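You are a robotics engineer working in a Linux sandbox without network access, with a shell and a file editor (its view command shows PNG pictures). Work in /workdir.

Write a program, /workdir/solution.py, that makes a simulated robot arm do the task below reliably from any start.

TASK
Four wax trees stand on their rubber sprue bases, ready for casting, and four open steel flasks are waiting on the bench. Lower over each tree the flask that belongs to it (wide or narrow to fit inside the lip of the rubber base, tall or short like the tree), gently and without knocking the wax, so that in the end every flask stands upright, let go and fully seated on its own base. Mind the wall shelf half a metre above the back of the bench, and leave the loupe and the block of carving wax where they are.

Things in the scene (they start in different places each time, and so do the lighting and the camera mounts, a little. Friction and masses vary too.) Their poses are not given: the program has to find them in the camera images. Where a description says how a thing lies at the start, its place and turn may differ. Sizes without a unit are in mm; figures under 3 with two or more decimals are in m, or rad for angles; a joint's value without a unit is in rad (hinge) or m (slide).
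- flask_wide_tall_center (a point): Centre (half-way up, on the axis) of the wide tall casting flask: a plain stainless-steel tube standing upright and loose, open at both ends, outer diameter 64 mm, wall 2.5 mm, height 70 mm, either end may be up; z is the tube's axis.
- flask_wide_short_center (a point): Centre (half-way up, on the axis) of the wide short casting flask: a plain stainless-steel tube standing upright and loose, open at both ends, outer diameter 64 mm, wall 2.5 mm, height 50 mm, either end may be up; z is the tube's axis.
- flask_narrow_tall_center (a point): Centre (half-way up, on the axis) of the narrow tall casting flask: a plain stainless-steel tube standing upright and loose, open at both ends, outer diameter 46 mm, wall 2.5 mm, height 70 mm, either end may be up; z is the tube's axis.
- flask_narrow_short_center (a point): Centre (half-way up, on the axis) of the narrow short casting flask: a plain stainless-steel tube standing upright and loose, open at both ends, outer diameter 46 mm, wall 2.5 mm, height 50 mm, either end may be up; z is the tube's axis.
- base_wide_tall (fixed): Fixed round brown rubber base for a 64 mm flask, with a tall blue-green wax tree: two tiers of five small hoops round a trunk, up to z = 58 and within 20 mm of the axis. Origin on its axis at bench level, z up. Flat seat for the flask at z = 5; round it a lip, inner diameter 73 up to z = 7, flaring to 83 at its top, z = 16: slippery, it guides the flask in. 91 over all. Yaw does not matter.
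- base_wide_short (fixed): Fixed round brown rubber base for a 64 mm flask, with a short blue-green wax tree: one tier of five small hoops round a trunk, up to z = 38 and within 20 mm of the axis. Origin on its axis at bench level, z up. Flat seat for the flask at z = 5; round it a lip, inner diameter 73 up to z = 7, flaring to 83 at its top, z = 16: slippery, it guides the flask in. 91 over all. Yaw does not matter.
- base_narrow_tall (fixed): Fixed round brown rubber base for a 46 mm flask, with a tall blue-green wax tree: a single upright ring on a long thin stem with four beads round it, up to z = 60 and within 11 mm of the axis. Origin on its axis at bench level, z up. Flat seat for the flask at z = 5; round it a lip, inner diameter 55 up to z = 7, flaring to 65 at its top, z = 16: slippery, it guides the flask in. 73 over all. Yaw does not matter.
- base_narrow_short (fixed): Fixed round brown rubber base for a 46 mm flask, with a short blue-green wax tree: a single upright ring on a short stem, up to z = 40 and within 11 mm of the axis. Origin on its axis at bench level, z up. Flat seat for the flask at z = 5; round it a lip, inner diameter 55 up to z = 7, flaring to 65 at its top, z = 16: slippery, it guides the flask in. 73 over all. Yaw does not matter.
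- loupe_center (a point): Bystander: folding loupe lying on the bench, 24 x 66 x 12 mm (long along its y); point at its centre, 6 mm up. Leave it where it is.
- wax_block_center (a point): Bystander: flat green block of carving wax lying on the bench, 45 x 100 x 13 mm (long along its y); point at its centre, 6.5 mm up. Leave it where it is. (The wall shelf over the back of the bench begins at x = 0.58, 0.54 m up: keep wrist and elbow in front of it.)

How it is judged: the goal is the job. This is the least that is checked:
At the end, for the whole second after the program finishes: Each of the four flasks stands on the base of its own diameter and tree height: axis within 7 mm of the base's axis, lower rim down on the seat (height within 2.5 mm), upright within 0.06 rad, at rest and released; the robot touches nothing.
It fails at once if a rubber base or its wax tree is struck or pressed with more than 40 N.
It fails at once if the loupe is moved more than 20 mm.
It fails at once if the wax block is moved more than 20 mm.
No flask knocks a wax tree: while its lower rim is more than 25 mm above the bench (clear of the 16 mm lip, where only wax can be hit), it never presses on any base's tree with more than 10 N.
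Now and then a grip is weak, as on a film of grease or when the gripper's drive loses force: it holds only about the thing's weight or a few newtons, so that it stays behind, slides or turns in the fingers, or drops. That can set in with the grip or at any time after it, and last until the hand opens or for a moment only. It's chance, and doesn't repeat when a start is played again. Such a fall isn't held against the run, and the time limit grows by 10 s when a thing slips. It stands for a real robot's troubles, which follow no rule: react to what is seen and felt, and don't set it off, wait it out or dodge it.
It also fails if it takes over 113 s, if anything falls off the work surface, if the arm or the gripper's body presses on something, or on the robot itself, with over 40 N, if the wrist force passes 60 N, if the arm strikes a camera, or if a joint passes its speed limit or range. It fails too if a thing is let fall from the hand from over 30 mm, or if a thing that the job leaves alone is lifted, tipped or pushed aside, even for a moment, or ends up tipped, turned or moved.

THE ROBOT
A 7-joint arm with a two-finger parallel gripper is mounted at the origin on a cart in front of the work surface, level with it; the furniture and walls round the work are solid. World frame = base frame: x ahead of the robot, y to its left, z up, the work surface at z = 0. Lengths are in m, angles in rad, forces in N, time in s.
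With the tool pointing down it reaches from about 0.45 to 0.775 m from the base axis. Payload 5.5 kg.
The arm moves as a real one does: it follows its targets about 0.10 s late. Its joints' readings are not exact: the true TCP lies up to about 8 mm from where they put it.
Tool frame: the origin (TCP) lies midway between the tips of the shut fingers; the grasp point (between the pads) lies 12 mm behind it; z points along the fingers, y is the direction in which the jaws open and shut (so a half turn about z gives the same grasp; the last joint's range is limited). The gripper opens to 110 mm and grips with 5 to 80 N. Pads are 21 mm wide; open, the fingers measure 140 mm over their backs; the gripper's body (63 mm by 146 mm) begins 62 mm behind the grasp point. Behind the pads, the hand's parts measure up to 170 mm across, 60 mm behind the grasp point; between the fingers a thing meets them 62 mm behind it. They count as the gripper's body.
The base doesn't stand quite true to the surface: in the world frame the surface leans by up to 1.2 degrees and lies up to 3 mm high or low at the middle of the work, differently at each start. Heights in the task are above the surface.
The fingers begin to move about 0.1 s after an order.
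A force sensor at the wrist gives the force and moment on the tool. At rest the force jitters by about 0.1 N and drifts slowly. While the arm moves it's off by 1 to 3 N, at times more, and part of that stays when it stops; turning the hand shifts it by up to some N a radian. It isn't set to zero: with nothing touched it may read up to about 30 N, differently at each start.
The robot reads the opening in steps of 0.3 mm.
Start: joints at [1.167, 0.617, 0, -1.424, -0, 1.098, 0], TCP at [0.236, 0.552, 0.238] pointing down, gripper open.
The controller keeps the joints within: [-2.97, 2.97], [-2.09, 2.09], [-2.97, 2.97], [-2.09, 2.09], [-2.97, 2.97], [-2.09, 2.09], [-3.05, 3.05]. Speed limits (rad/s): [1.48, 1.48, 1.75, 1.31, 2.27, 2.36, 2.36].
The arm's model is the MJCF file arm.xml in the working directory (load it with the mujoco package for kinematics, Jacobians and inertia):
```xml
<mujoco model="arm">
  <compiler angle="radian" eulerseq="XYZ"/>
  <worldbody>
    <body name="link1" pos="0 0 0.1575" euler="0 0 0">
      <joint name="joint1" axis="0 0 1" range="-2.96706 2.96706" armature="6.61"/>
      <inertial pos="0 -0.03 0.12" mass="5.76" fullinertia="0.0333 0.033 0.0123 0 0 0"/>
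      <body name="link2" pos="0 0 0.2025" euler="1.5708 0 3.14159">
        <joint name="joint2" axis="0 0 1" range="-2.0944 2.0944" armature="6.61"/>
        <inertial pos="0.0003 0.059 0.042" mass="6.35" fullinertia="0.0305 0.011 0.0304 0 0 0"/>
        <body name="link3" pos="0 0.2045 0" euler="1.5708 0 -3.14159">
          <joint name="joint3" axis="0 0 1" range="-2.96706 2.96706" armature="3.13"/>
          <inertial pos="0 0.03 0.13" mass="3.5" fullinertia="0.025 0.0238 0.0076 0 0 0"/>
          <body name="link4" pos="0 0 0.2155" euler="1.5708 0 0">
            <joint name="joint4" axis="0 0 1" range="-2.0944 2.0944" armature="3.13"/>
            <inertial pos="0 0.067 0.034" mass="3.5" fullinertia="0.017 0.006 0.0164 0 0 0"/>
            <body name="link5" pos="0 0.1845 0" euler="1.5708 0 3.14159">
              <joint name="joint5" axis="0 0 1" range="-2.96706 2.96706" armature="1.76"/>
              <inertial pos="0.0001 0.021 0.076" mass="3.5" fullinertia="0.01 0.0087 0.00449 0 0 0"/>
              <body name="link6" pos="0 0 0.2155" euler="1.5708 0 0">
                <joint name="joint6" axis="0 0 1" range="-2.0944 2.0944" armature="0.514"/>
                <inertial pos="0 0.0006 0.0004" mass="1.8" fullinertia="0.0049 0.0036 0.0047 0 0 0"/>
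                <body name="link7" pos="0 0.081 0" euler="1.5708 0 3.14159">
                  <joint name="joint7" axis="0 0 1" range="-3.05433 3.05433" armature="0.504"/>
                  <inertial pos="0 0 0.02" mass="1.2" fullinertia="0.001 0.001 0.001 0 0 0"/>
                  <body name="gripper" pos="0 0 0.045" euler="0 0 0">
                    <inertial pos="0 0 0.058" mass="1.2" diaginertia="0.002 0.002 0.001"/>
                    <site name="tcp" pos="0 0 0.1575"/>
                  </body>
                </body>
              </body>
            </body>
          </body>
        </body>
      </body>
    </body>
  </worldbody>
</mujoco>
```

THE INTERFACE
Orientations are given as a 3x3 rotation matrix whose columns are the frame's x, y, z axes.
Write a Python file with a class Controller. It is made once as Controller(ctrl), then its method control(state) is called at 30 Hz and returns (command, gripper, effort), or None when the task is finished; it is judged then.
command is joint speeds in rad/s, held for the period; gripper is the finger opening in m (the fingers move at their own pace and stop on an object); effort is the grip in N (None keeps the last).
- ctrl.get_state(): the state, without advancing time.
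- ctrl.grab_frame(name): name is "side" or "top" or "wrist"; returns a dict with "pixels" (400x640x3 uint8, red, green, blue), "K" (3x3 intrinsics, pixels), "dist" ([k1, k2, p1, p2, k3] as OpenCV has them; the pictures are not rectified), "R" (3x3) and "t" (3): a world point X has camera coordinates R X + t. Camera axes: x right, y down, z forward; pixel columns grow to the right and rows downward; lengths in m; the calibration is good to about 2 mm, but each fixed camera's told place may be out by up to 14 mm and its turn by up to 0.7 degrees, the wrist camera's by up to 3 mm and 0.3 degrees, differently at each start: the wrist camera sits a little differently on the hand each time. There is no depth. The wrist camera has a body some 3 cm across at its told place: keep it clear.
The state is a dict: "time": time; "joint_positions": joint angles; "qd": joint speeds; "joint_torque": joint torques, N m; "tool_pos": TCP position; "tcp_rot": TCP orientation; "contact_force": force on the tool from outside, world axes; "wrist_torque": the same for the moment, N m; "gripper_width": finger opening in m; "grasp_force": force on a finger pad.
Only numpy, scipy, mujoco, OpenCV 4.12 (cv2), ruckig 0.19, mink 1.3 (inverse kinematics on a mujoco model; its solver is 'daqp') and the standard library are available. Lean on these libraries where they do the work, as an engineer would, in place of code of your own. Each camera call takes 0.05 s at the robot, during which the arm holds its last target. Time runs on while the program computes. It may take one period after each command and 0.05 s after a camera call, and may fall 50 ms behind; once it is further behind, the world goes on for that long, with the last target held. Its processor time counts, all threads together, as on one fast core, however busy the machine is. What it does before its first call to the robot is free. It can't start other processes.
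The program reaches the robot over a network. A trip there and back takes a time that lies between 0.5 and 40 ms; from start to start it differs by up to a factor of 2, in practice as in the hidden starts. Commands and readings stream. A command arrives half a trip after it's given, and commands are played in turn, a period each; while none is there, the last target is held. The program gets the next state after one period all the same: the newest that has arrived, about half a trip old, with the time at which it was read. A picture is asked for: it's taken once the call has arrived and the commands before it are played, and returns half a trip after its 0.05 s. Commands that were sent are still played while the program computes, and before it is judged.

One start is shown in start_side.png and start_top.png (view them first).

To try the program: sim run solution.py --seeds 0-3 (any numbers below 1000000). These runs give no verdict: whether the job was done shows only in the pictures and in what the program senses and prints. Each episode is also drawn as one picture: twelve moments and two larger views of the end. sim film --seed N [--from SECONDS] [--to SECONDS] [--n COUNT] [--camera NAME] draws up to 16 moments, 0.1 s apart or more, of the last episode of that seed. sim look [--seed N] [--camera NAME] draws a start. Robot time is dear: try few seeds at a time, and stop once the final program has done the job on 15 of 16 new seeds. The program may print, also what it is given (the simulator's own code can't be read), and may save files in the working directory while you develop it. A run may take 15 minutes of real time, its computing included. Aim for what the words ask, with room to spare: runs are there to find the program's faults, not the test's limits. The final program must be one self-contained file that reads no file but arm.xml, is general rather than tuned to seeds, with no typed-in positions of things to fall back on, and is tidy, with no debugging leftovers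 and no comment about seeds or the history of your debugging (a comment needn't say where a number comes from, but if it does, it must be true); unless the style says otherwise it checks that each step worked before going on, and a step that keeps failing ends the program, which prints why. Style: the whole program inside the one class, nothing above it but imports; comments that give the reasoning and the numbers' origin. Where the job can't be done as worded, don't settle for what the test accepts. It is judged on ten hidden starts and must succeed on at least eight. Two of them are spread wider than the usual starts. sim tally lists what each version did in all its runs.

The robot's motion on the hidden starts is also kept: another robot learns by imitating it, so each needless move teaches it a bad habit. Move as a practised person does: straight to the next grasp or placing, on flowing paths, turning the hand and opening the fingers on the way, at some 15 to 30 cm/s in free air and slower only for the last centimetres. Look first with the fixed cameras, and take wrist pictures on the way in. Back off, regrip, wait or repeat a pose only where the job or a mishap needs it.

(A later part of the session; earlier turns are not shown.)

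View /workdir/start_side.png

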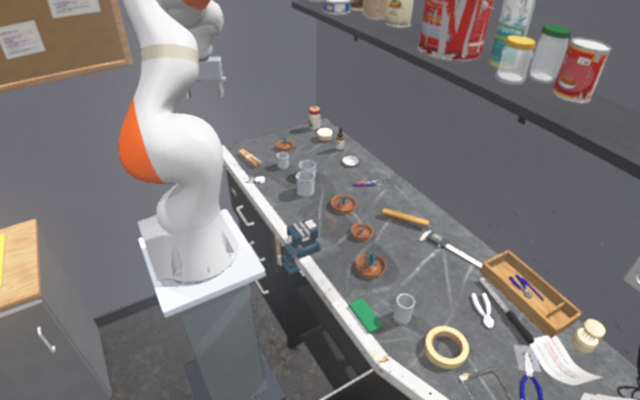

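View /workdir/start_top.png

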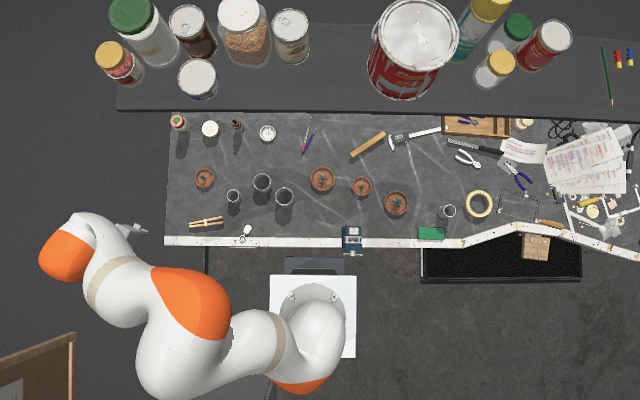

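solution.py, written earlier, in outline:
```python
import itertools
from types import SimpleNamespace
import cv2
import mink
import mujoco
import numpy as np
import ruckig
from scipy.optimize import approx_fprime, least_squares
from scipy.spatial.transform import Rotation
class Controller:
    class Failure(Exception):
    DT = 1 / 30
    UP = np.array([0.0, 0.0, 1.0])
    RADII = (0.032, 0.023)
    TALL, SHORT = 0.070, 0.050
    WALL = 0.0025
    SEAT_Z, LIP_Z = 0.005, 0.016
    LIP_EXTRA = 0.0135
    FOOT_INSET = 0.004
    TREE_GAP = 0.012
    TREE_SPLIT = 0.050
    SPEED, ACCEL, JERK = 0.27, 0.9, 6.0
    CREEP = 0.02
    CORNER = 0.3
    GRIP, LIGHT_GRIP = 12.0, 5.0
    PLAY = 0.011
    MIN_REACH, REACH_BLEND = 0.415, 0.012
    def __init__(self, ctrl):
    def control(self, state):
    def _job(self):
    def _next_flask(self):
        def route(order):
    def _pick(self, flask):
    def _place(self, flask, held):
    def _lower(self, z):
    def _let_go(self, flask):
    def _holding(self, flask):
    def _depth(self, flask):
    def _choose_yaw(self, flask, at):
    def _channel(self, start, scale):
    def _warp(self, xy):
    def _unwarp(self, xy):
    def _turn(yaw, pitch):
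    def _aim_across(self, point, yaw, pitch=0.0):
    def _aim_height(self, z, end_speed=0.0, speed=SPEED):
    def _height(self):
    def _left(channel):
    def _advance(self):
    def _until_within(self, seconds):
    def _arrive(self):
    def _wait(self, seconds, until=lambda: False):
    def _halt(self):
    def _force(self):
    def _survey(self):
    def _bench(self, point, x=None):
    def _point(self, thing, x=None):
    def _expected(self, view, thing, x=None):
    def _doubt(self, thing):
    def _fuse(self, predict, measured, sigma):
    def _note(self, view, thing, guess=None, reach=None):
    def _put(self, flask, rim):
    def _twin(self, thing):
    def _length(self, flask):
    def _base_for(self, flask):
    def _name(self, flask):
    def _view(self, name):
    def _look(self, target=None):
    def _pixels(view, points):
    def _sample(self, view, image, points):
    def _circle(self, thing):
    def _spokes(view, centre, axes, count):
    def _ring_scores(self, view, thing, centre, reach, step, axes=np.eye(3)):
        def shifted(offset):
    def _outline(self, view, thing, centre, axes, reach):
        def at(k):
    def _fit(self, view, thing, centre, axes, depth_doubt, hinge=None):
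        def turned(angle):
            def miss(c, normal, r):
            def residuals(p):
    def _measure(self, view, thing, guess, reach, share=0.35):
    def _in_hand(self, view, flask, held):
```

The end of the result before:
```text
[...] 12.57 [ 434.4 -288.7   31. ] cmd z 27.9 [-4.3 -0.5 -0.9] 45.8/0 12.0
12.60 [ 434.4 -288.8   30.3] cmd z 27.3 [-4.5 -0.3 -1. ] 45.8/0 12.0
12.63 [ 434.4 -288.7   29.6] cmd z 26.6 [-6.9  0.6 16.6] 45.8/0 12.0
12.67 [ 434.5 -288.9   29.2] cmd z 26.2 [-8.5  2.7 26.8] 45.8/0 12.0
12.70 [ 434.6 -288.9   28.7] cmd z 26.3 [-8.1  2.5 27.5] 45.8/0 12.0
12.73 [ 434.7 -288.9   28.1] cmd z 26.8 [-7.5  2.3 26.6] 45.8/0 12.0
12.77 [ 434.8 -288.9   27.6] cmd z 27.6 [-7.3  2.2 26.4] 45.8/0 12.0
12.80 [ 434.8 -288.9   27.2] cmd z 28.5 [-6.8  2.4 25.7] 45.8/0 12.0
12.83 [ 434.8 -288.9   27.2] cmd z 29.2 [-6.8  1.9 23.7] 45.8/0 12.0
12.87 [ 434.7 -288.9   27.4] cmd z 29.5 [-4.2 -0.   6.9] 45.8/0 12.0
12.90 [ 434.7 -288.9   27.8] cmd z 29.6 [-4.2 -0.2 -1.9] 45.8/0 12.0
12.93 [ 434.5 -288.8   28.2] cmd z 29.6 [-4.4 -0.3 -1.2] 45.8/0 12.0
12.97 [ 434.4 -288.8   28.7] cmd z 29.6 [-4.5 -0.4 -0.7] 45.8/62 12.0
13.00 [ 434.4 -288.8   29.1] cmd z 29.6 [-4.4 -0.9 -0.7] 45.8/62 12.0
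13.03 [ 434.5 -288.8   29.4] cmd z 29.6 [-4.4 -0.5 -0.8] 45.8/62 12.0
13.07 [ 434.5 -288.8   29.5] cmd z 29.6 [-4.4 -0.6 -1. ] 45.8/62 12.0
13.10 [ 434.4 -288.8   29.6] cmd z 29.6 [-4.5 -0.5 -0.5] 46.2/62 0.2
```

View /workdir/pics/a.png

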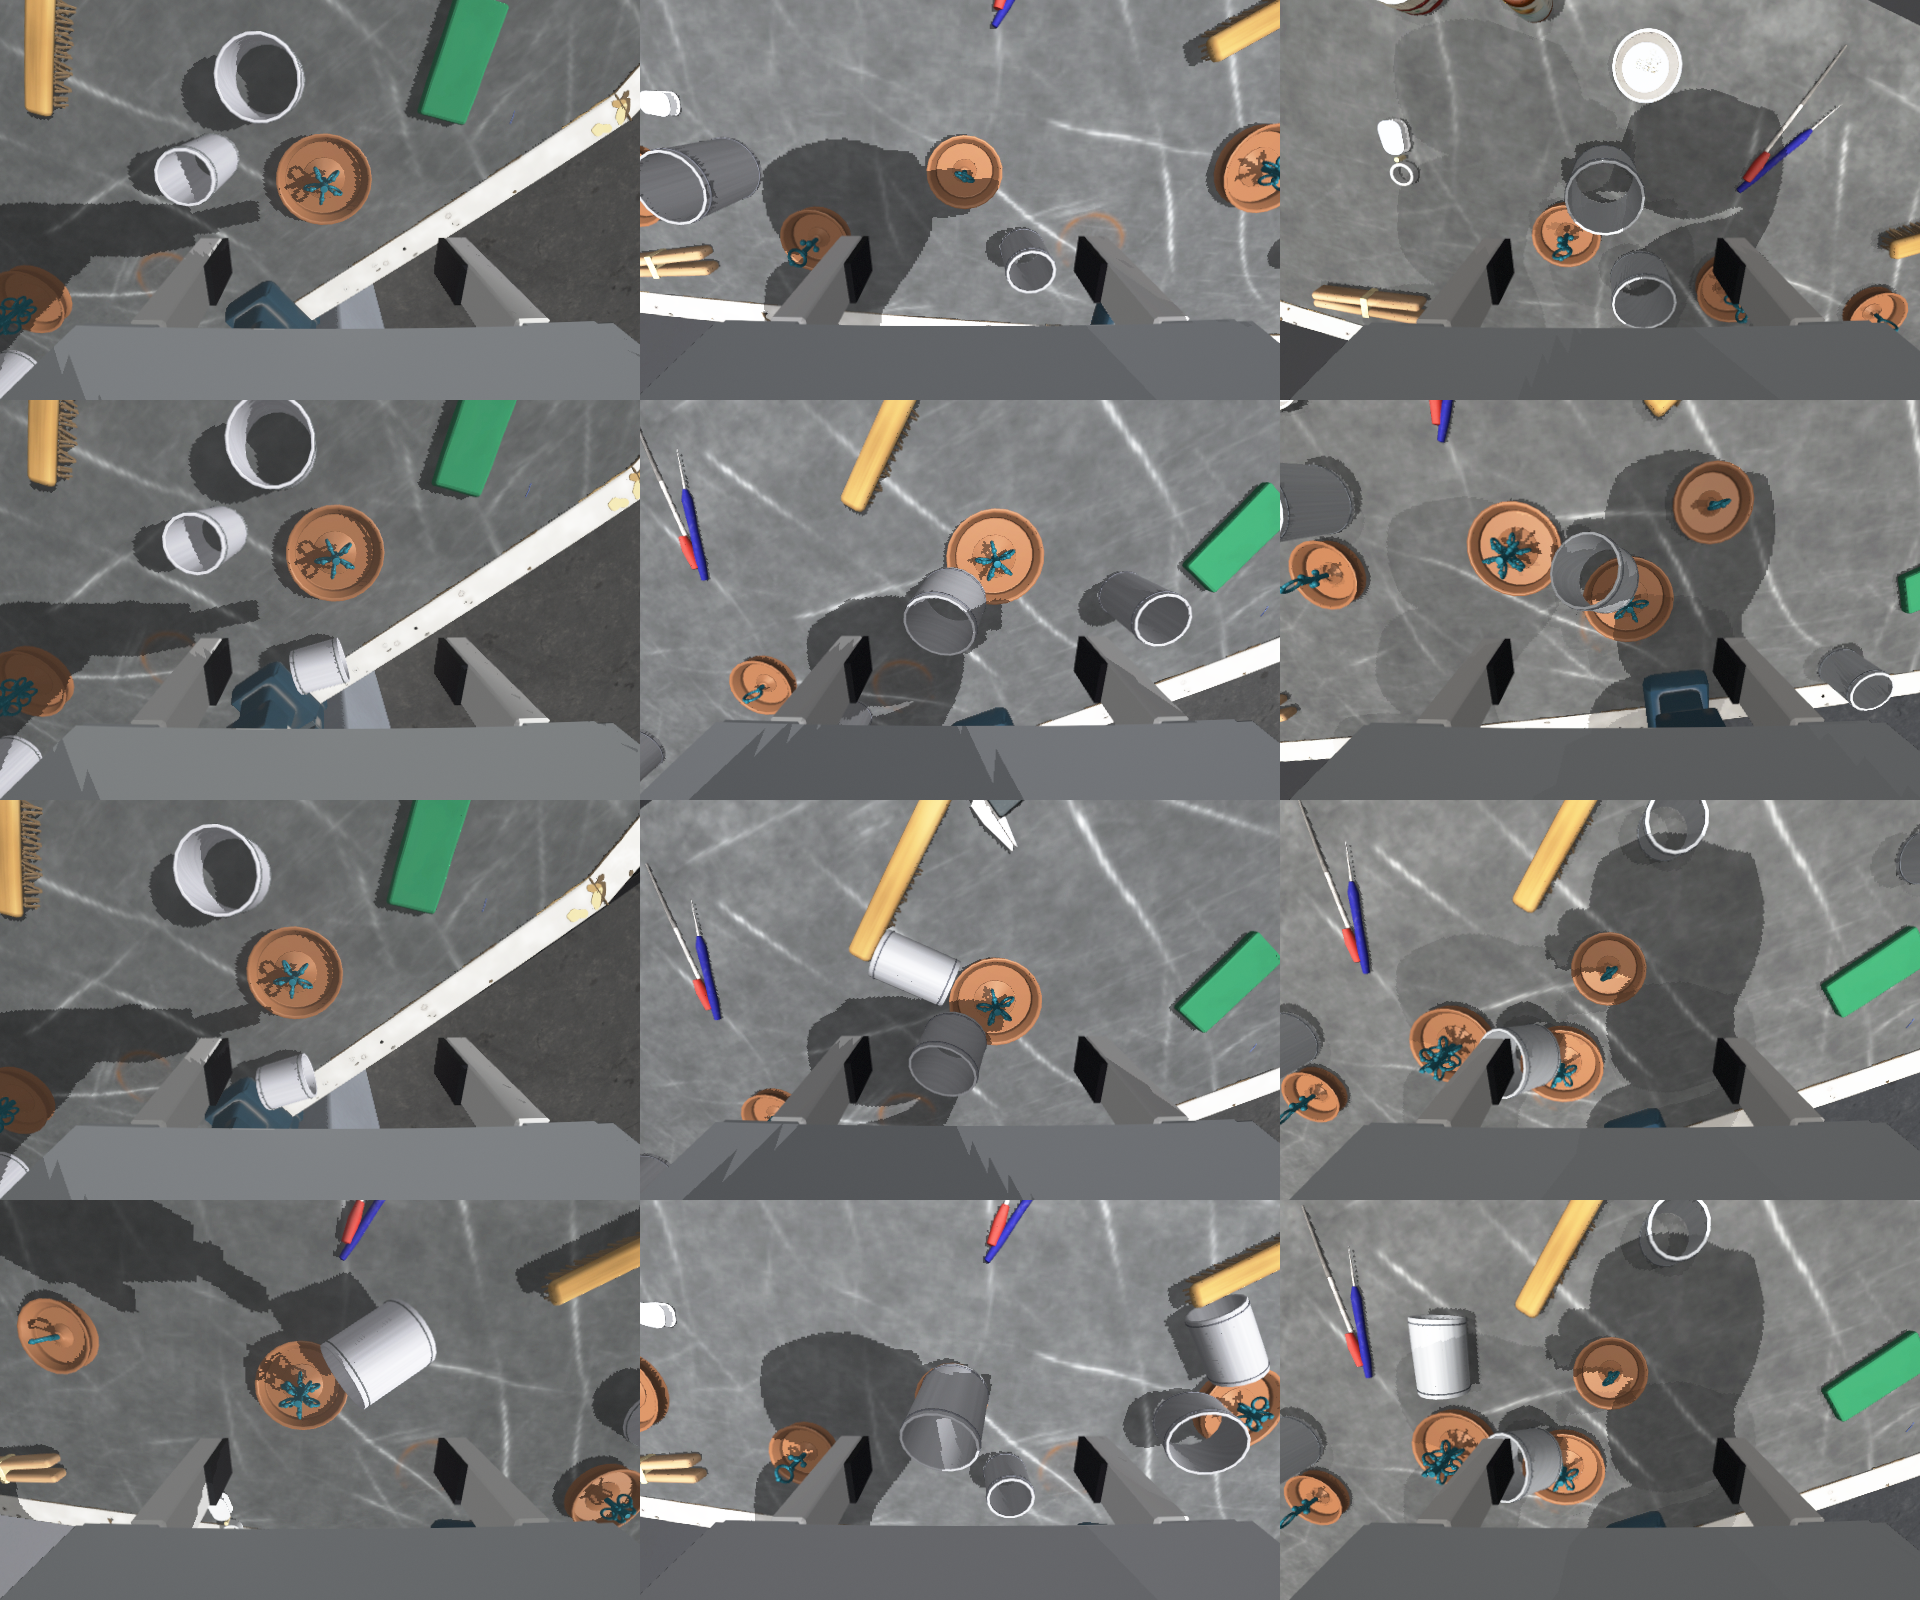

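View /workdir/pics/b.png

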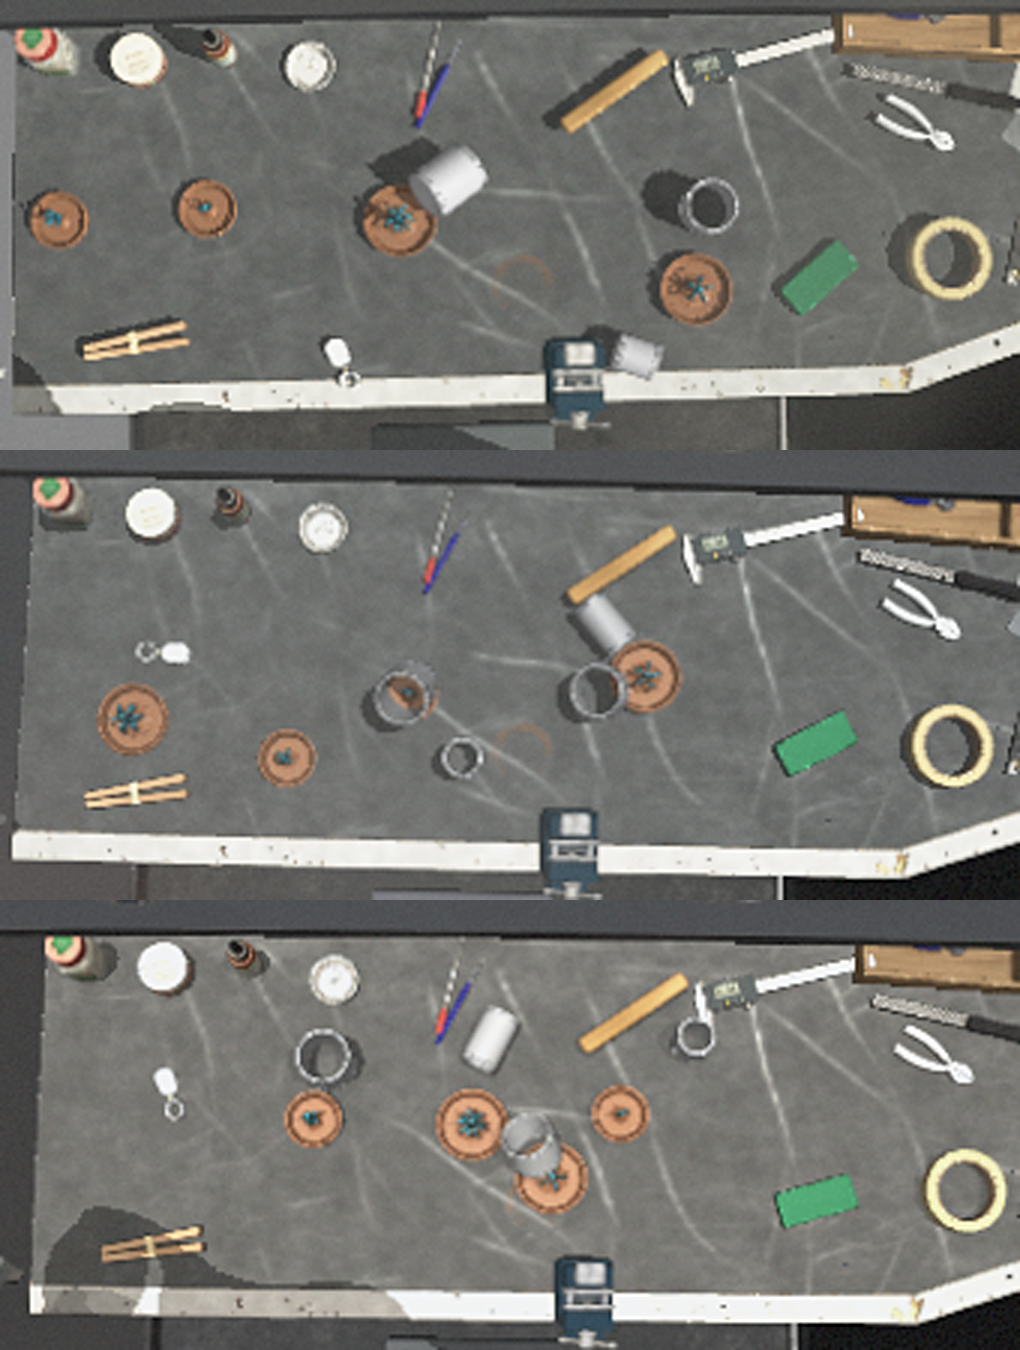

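```bash
cd /workdir; cat > dev/tube.py <<'E'
import sys,pickle,time,numpy as np,cv2
sys.path.insert(0,'.')
from solution import Controller
from types import SimpleNamespace
class T(Controller):
    TURNS=12
    def _edge_layers(self, view, hand):
        image = cv2.GaussianBlur(np.dstack([view.bright, 3 * view.brown]), (0, 0), 0.7)
        gx, gy = (cv2.Sobel(image, cv2.CV_32F, i, 1 - i, scale=1 / 8) for i in (1, 0))
        xx, yy, xy = (cv2.GaussianBlur(m.sum(2), (0, 0), 0.8) for m in (gx * gx, gy * gy, gx * gy))
        energy = xx + yy + 1e-9
        strength = np.sqrt(energy)
        strength = energy / (energy + 0.015 ** 2) * (0.75 + 0.25 * strength / (strength + 0.06))
        layers = [strength * np.maximum(((xx - yy) * np.cos(a) + 2 * xy * np.sin(a)) / energy, 0) ** 3
                  for a in np.arange(self.TURNS) * 2 * np.pi / self.TURNS]
        layers.append(np.clip(np.maximum(view.brown, view.teal) / 0.04 - 0.6, 0, 1))
        layers = np.float32(layers)
        layers[:, hand] = 0.2
        return np.pad(layers, ((0, 0), (40, 40), (40, 40)), constant_values=0.2)

    def _hand_mask(self, view):
        rot, pos = np.array(self.state["tcp_rot"]), np.array(self.state["tool_pos"])
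        half = self.state["gripper_width"] / 2
        mask = np.zeros((400, 640), np.uint8)
        boxes = [((-0.034, 0.034), (-0.088, 0.088), (-0.1, -0.072))]
        boxes += [((-0.013, 0.013), (s * (half - 0.002), s * (half + 0.018)), (-0.074, 0.002)) for s in (-1, 1)]
        for box in boxes:
            corners = np.array(list(__import__('itertools').product(*box))) @ rot.T + pos
            cv2.fillConvexPoly(mask, cv2.convexHull(np.int32(self._pixels(view, corners))), 1)
        return mask > 0

    def _tube_points(self, view, radius, length, centres, axes, n):
        to_camera = view.C - centres
        along = (to_camera * axes).sum(1, keepdims=True)
        axes = np.where(along < 0, -axes, axes)
        along = np.abs(along)
        front = to_camera - along * axes
        distance = np.linalg.norm(front, axis=1, keepdims=True) + 1e-9
        front = front / distance
        side = np.cross(axes, front)
        limb = np.arccos(np.minimum(radius / distance, 1))
        open_end = (along > length / 2) * 1.0
        arc = (np.arange(n) + 0.5) / n * 2 - 1
        one = np.ones((len(centres), n))
        slant = distance / np.hypot(distance, along)
        # angle, radius, height, runs round the tube, weight
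        back = np.pi + (np.pi - limb) * arc
        parts = [(limb * arc, radius, 0.5 * one, 1, limb),
                 (back, radius, 0.5 * one, 1, (np.pi - limb) * open_end),
                 (limb * arc, radius, -0.5 * one, 1, limb),
                 (limb * arc, radius - self.WALL, 0.5 * one, 1, 0.5 * limb * open_end),
                 (back, radius - self.WALL, 0.5 * one, 1, (np.pi - limb) * open_end),
                 (limb * one, radius, 0.5 * arc * one, 0, slant * (limb > 0) * length / radius / 2),
                 (-limb * one, radius, 0.5 * arc * one, 0, slant * (limb > 0) * length / radius / 2),
                 (0.7 * limb * np.cos(7 * np.arange(n)), radius, 0.3 * arc * one, 1, limb)]
        angle, r, h, round_, weight = (np.hstack([p[k] * one for p in parts])[..., None] for k in range(5))
        spoke = np.cos(angle) * front[:, None] + np.sin(angle) * side[:, None]
        points = centres[:, None] + r * spoke + h * length * axes[:, None]
        tangent = np.where(round_ > 0, np.cos(angle) * side[:, None] - np.sin(angle) * front[:, None], axes[:, None])
        uv = self._pixels(view, points)
        run = self._pixels(view, points + 1e-3 * tangent) - uv
        layer = np.rint(np.arctan2(run[..., 0], -run[..., 1]) * self.TURNS / np.pi).astype(int) % self.TURNS
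        weight = weight[..., 0] / weight[:, :-n].sum(1)
        wall = weight[:, -n:].copy()
        weight[:, -n:] = -1.5 * wall
        uv = np.clip(np.hstack([uv, uv[:, -n:]]), -18, (657, 417)) + 40
        layer = np.hstack([layer, np.full_like(layer[:, -n:], self.TURNS)])
        uv[..., 1] += 480 * layer
        return uv.astype(np.float32), np.hstack([weight, -2 * wall]).astype(np.float32)

    def _blurred(self, layers, size):
        stack = layers.reshape(-1, 720)
        return cv2.GaussianBlur(cv2.dilate(stack, np.ones((size, size), np.uint8)), (0, 0), 0.4 * size)

    def _lowest(self, radius, length, centres, axes):
        return centres[:, 2] - length / 2 * np.abs(axes[:, 2]) - radius * np.hypot(axes[:, 0], axes[:, 1]) - self._bench(centres.T)

    def _find_tube(self, view, radius, length, near, reach):
        t=time.time()
        layers = self._edge_layers(view, self._hand_mask(view))
        stacks = [self._blurred(layers, size) for size in (5, 3, 1)]
        axes = [self.UP]
        for lean in np.radians([15, 30, 45, 60, 75, 90]):
            count = round(24 * np.sin(lean) ** 0.8)
            a = np.arange(count // 2 if lean > 1.5 else count) * 2 * np.pi / count
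            axes += list(np.c_[np.sin(lean) * np.cos(a), np.sin(lean) * np.sin(a), np.full(len(a), np.cos(lean))])
        axes = np.array(axes)
        n = round(reach / 0.025)
        shifts = np.array(list(np.ndindex(9, 9))) * 3 - 12
        found = []
        for tile in near * [1, 1, 0] + 0.025 * (np.array([(i, j, n) for i, j in np.ndindex(2 * n + 1, 2 * n + 1)]) - n):
            centres = np.tile(tile, (len(axes), 1))
            centres[:, 2] -= self._lowest(radius, length, centres, axes) - 0.003
            u, v = self._pixels(view, centres[0])
            if not (10 < u < 630 and 10 < v < 310):
                continue
            uv, weight = self._tube_points(view, radius, length, centres, axes, 7)
            index = np.rint(uv).astype(np.int32) @ np.int32([1, 720])
            score = (weight[:, None] @ stacks[0].take(index[..., None] + np.int32(shifts @ [1, 720])))[:, 0]
            for k in np.argsort(-score.max(1))[:3]:
                ray = (centres[k] - view.C) @ view.R.T
                ray = (ray + np.r_[shifts[score[k].argmax()] * ray[2] / view.K[0, 0], 0]) @ view.R
                found.append((score[k].max(), *(view.C + ray * (centres[k, 2] - view.C[2]) / ray[2]), *axes[k]))
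        found = np.array(found)
        poses = found[np.argsort(-found[:, 0])[:40], 1:]
        t1=time.time()
        rng = np.random.default_rng(0)
        for stack, spread, keep, tries in ((1, 1.0, 40, 40), (1, 0.6, 25, 40), (1, 0.4, 12, 60), (2, 0.4, 8, 80), (2, 0.25, 5, 120), (2, 0.2, 3, 150), (2, 0.1, 2, 150)):
            poses = poses[:keep]
            noise = rng.normal(0, spread, (len(poses), tries, 7))
            noise[:, 0] = 0
            ray = poses[:, None, :3] - view.C
            trial = poses[:, None] + noise[..., :6] * [0.002, 0.002, 0, 0.09, 0.09, 0.09]
            trial[..., :3] += 0.004 * noise[..., 6:] * ray / ray[..., 2:]
            trial = trial.reshape(-1, 6)
            trial[:, 3:] /= np.linalg.norm(trial[:, 3:], axis=1, keepdims=True)
            uv, weight = self._tube_points(view, radius, length, trial[:, :3], trial[:, 3:], 10)
            score = (cv2.remap(stacks[stack], uv, None, cv2.INTER_LINEAR) * weight).sum(1)
            low = self._lowest(radius, length, trial[:, :3], trial[:, 3:])
            score = (score - 10 * np.maximum(np.abs(low - 0.008) - 0.011, 0)).reshape(len(poses), tries)
            order = np.argsort(-score.max(1))
            poses, best = trial.reshape(len(poses), tries, 6)[order, score.argmax(1)[order]], score.max(1)[order]
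        print('  t %.2f %.2f'%(t1-t,time.time()-t1),end=' ')
        return poses[0], best[0]
def draw(c,im,view,R,L,p):
    uv,w=c._tube_points(view,R,L,p[None,:3],p[None,3:],30)
    for (u,v),k in zip(uv[0],w[0]):
        if k>0: cv2.circle(im,(int((u-40)*16),int((v%480-40)*16)),8,(255,0,0),-1,shift=4)
if __name__=='__main__':
  np.set_printoptions(precision=2,suppress=True,linewidth=200)
  cols=[]
  for s in (20,21,22):
    log,fr,notes=pickle.load(open('data/r%03d.pkl'%s,'rb'))
    class Fake:
        i=0
        def get_state(s): return log[0][0]
        def grab_frame(s,n): s.i+=1;return fr[s.i-1][2]
    k=Fake();c=T(k);c._survey()
    col=[]
    for i,n in zip((6,10,14,18),[n for n in notes if 'DROP' in n]):
        k.i=i;c.state=log[fr[i][1]][0];v=c._view('wrist')
        R=0.032 if 'wide' in n else 0.023;L=0.07 if 'tall' in n else 0.05
        p,sc=c._find_tube(v,R,L,np.array(c.state['tool_pos']),0.25)
        print(s,i,R,L,p[:3]*1000,p[3:],'low %.1f'%(1000*c._lowest(R,L,p[None,:3],p[None,3:])[0]),'score %.2f'%sc)
        im=fr[i][2]['pixels'].copy();draw(c,im,v,R,L,p);col.append(im)
    cols.append(np.vstack(col))
  cv2.imwrite('pics/a.png',np.hstack(cols)[...,::-1])
E
OMP_NUM_THREADS=1 python dev/tube.py
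```

View /workdir/pics/a.png

```text
  t 0.95 0.12 20 6 0.032 0.05 [ 498.56 -307.91   34.27] [-0.16 -0.17  0.97] low -2.7 score 0.89
  t 0.87 0.12 20 10 0.023 0.05 [ 477.17 -210.55   46.54] [-0.16 -0.46  0.87] low 9.6 score 0.83
  t 0.83 0.12 20 14 0.023 0.07 [ 483.23 -319.35   51.05] [-0.16 -0.23  0.96] low 5.7 score 0.67
  t 0.85 0.12 20 18 0.032 0.07 [532.35  12.61  42.76] [-0.67  0.74  0.05] low 8.4 score 0.61
  t 0.79 0.12 21 6 0.023 0.05 [483.7   65.48  34.49] [0.3  0.01 0.95] low 5.5 score 0.78
  t 0.92 0.12 21 10 0.032 0.05 [ 510.73 -231.47   29.11] [ 0.23 -0.1   0.97] low -1.9 score 0.75
  t 0.89 0.12 21 14 0.023 0.07 [ 570.42 -177.58   19.81] [0.8  0.6  0.04] low -2.9 score 0.59
  t 0.85 0.13 21 18 0.032 0.07 [475.36  65.68  49.11] [-0.32  0.11  0.94] low 7.2 score 0.71
  t 0.88 0.12 22 6 0.032 0.07 [569.91 185.1   35.39] [0.22 0.03 0.97] low -6.1 score 0.74
  t 0.89 0.12 22 10 0.032 0.05 [507.61 -10.58  46.7 ] [ 0.18 -0.22  0.96] low 13.0 score 0.81
  t 0.93 0.12 22 14 0.023 0.05 [ 525.14 -186.     34.04] [ 0.2  -0.13  0.97] low 3.4 score 0.80
  t 0.94 0.12 22 18 0.023 0.07 [ 527.28 -184.97   37.4 ] [ 0.21 -0.14  0.97] low -3.2 score 0.77
```

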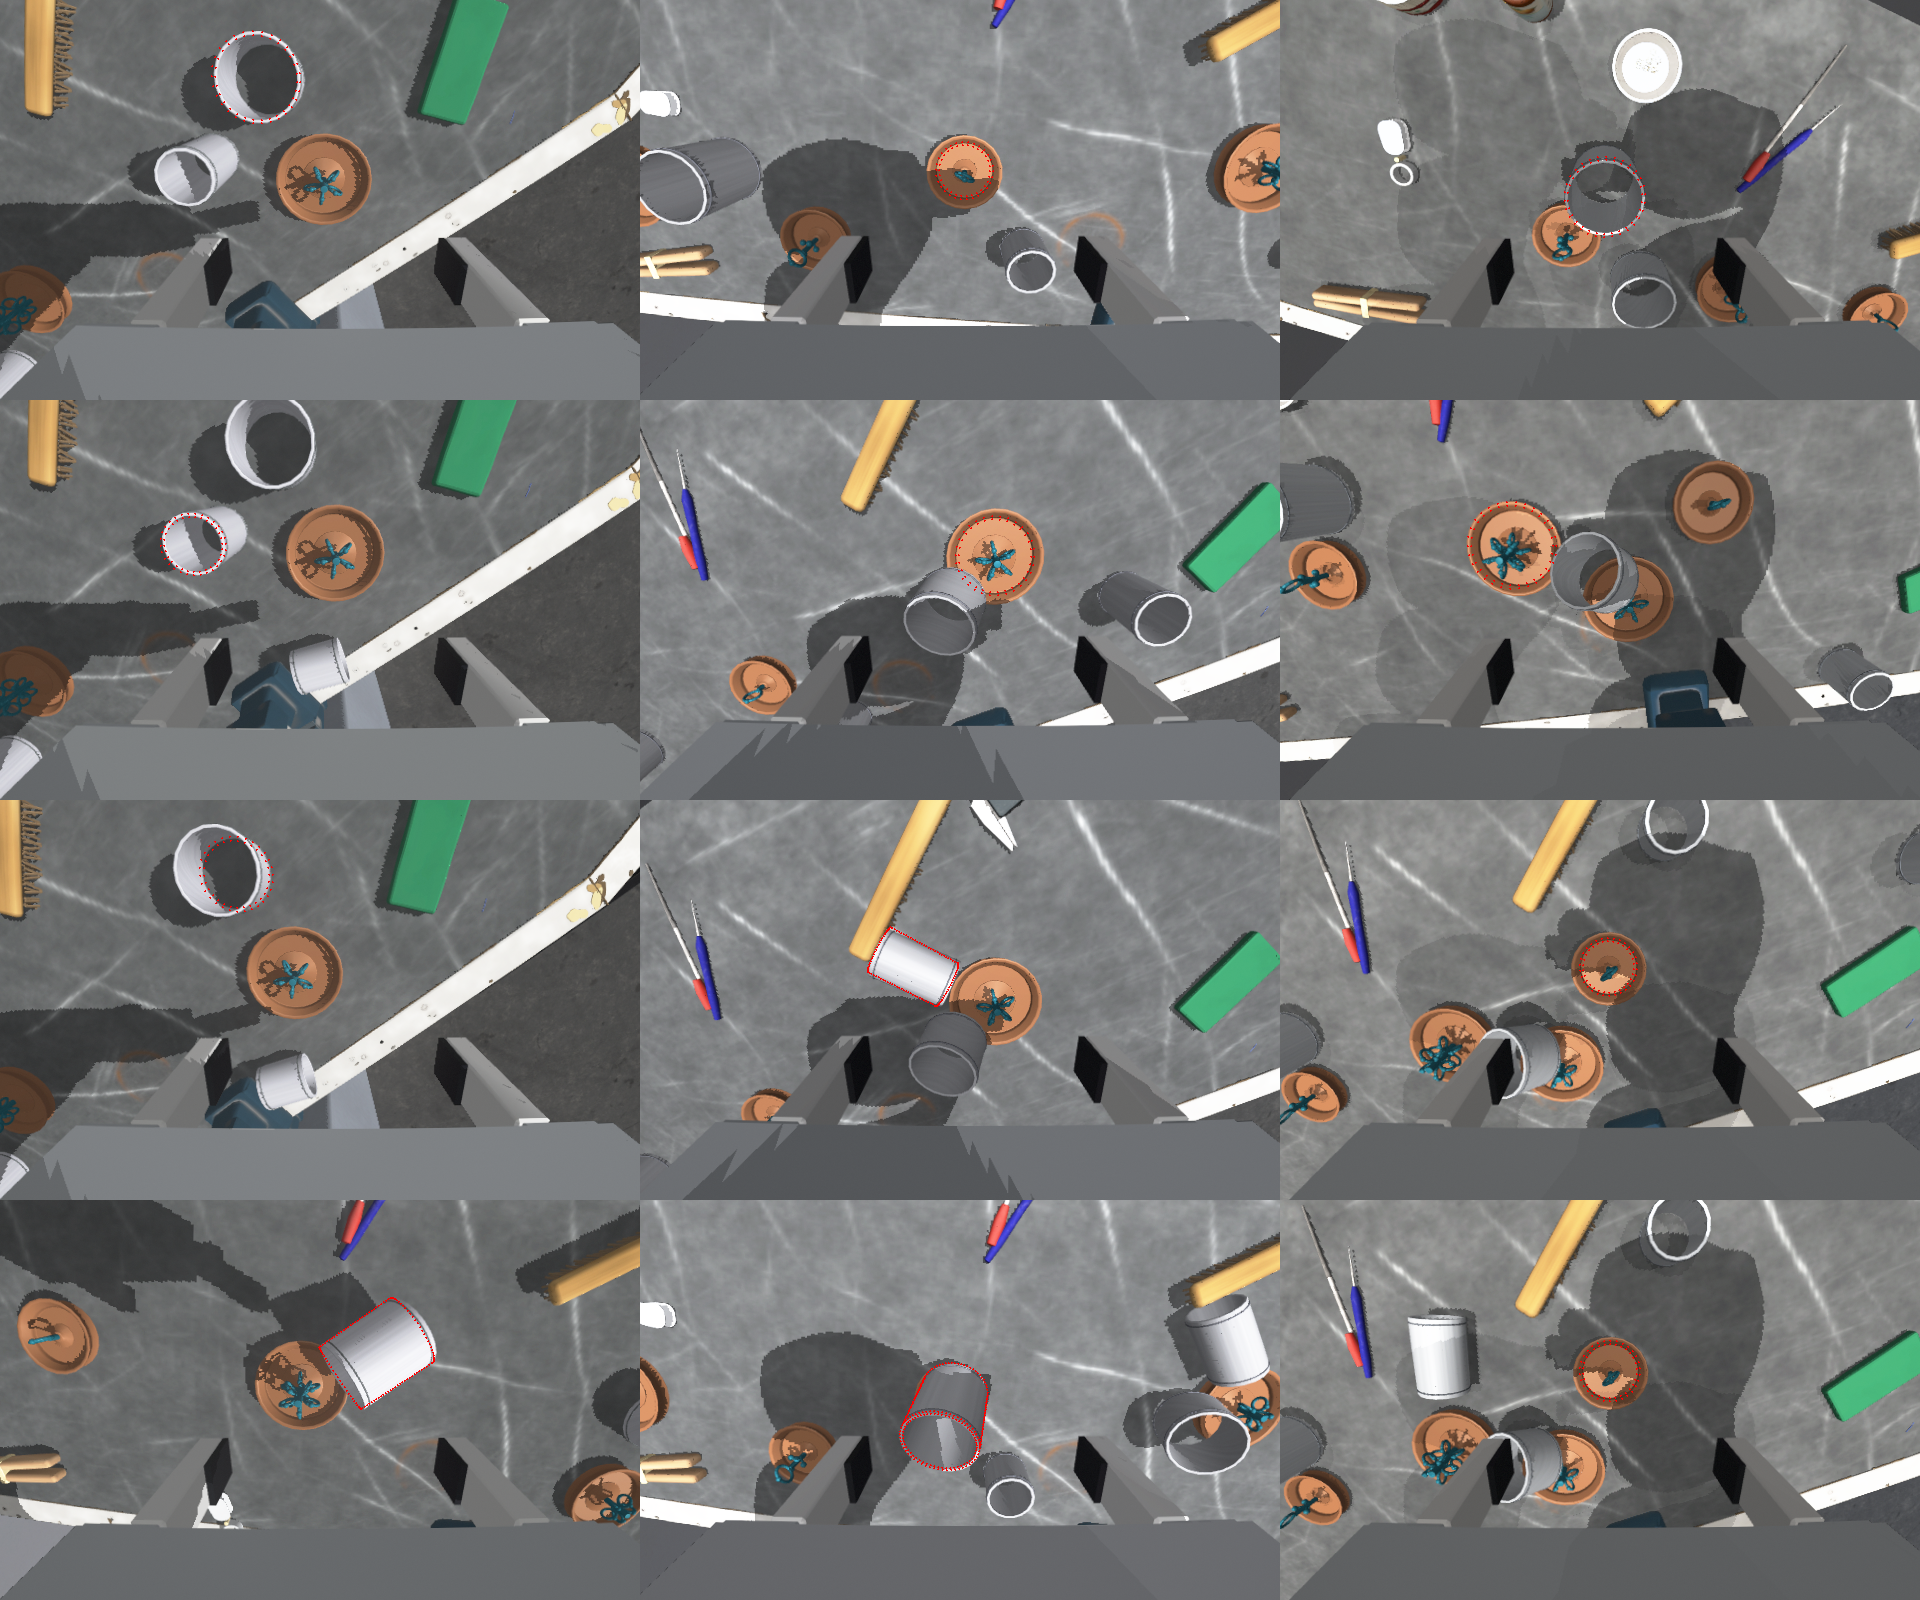

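```bash
cd /workdir; python - <<'E'
s=open('dev/tube.py').read()
i=s.index('    def _tube_points');j=s.index('    def _blurred')
s=s[:i]+'''    def _tube_points(self, view, radius, length, centres, axes, n):
        to_camera = view.C - centres
        along = (to_camera * axes).sum(1, keepdims=True)
        axes, along = np.where(along < 0, -axes, axes), np.abs(along)
        front = to_camera - along * axes
        distance = np.linalg.norm(front, axis=1, keepdims=True) + 1e-9
        front = front / distance
        side = np.cross(axes, front)
        limb = np.arccos(np.minimum(radius / distance, 1))
        end, bore = length / 2, radius - self.WALL
        hidden = (np.pi - limb) * (along > end)
        k = length / (along + end)
        cosine = (bore ** 2 * (2 - k) - k * distance ** 2) / (2 * (1 - k) * bore * distance)
        through = (np.pi - np.arccos(np.clip(cosine, -1, 1))) * (along > end)
        # middle angle, half angle, radius, middle height, half height
        curves = [(0, limb, radius, end, 0), (np.pi, hidden, radius, end, 0),
                  (0, limb * np.clip((along - end) / distance, 0, 1), bore, end, 0), (np.pi, hidden, bore, end, 0),
                  (0, limb, radius, -end, 0), (np.pi, through, bore, -end, 0),
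                  (limb, 0, radius, 0, end * (limb > 0)), (-limb, 0, radius, 0, end * (limb > 0)),
                  (0, 0.8 * limb, radius, end - self.BAND, 0), (0, 0.8 * limb, radius, self.BAND - end, 0),
                  (0, 0.8 * limb, radius, 0.4 * end, 0), (0, 0.8 * limb, radius, -0.4 * end, 0),
                  (0, np.pi, radius - self.WALL / 2, end, 0)]
        angle, sweep, r, h, rise = (np.stack([c[i] + 0 * limb for c in curves], 1) for i in range(5))
        t = np.linspace(-1, 1, n + 1)
        angle, h = (angle + sweep * t)[..., None], (h + rise * t)[..., None]
        centres, axes, front, side = (a[:, None, None] for a in (centres, axes, front, side))
        ends = self._pixels(view, centres + h * axes + r[..., None] * (np.cos(angle) * front + np.sin(angle) * side))
        run = np.diff(ends, axis=2)
        angle, h = (angle[:, :, 1:] + angle[:, :, :-1]) / 2, (h[:, :, 1:] + h[:, :, :-1]) / 2
        uv = self._pixels(view, centres + h * axes + r[..., None] * (np.cos(angle) * front + np.sin(angle) * side))
        layer = np.rint(np.arctan2(run[..., 0], -run[..., 1]) * self.TURNS / np.pi).astype(int) % self.TURNS
        pixel = np.hypot(distance, along)[..., None] / view.K[0, 0]
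        weight = np.hypot(run[..., 0], run[..., 1]) * pixel / (4 * np.pi * radius)
        layer[:, 10:] = self.TURNS
        weight[:, 10:12] *= -2
        weight[:, 12] *= -1.0 * (along > end)
        weight[:, 8:10] *= 0.7
        uv = np.clip(uv, -18, (657, 417)) + 40
        uv[..., 1] += 480 * layer
        return uv.reshape(len(uv), -1, 2).astype(np.float32), weight.reshape(len(uv), -1).astype(np.float32)

'''+s[j:]
s=s.replace("TURNS=12","TURNS=12;BAND=0.005")
s=s.replace('''        layers.append(np.clip(np.maximum(view.brown, view.teal) / 0.04 - 0.6, 0, 1))
        layers = np.float32(layers)
        layers[:, hand] = 0.2
        return np.pad(layers, ((0, 0), (40, 40), (40, 40)), constant_values=0.2)
''','''        layers = np.float32(layers) - 0.3
        unlike = np.clip(np.maximum(view.brown, view.teal) / 0.04 - 0.6, 0, 1)
        layers = np.float32([*layers, unlike])
        layers[:, hand] = 0
        return np.pad(layers, ((0, 0), (40, 40), (40, 40)))
''')
s=s.replace('''        stack = layers.reshape(-1, 720)
        return cv2.GaussianBlur(cv2.dilate(stack, np.ones((size, size), np.uint8)), (0, 0), 0.4 * size)''','''        edges = cv2.dilate(layers[:-1].reshape(-1, 720), np.ones((size, size), np.uint8))
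        return cv2.GaussianBlur(np.vstack([edges, layers[-1]]), (0, 0), 0.4 * size)''')
s=s.replace("axes, 7)","axes, 5)")
open('dev/tube.py','w').write(s)
E
OMP_NUM_THREADS=1 python dev/tube.py
```

View /workdir/pics/a.png

```text
  t 1.14 0.22 20 6 0.032 0.05 [ 495.85 -312.22   33.1 ] [-0.    0.04  1.  ] low 1.5 score 1.03
  t 1.07 0.22 20 10 0.023 0.05 [ 472.69 -226.46   47.4 ] [0.01 0.15 0.99] low 15.1 score 0.80
  t 1.15 0.22 20 14 0.023 0.07 [ 497.43 -306.81   44.02] [-0.43 -0.48  0.76] low -2.7 score 0.42
  t 1.04 0.21 20 18 0.032 0.07 [532.77  11.39  42.56] [-0.62  0.74  0.26] low 2.0 score 0.53
  t 1.01 0.21 21 6 0.023 0.05 [382.37 -16.04  29.37] [0.43 0.32 0.85] low -2.7 score 0.50
  t 1.09 0.21 21 10 0.032 0.05 [ 483.75 -174.62   38.41] [-0.13  0.32  0.94] low 5.1 score 0.65
  t 1.03 0.20 21 14 0.023 0.07 [ 569.05 -181.37   24.95] [-0.74 -0.67  0.1 ] low 0.2 score 0.45
  t 1.02 0.21 21 18 0.032 0.07 [ 462.4  -207.76   37.4 ] [0.53 0.81 0.23] low -0.7 score 0.78
  t 1.09 0.21 22 6 0.032 0.07 [575.27 185.32  31.41] [-0.01 -0.01  1.  ] low -4.0 score 0.75
  t 1.12 0.21 22 10 0.032 0.05 [472.38 -72.81  35.24] [0.44 0.31 0.84] low -3.8 score 0.69
  t 1.16 0.22 22 14 0.023 0.05 [ 612.98 -275.23   24.57] [-0.03  0.02  1.  ] low -2.3 score 0.69
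  t 1.15 0.20 22 18 0.023 0.07 [593.8  -46.25  21.62] [-0.9   0.43 -0.03] low -3.0 score 0.63
```

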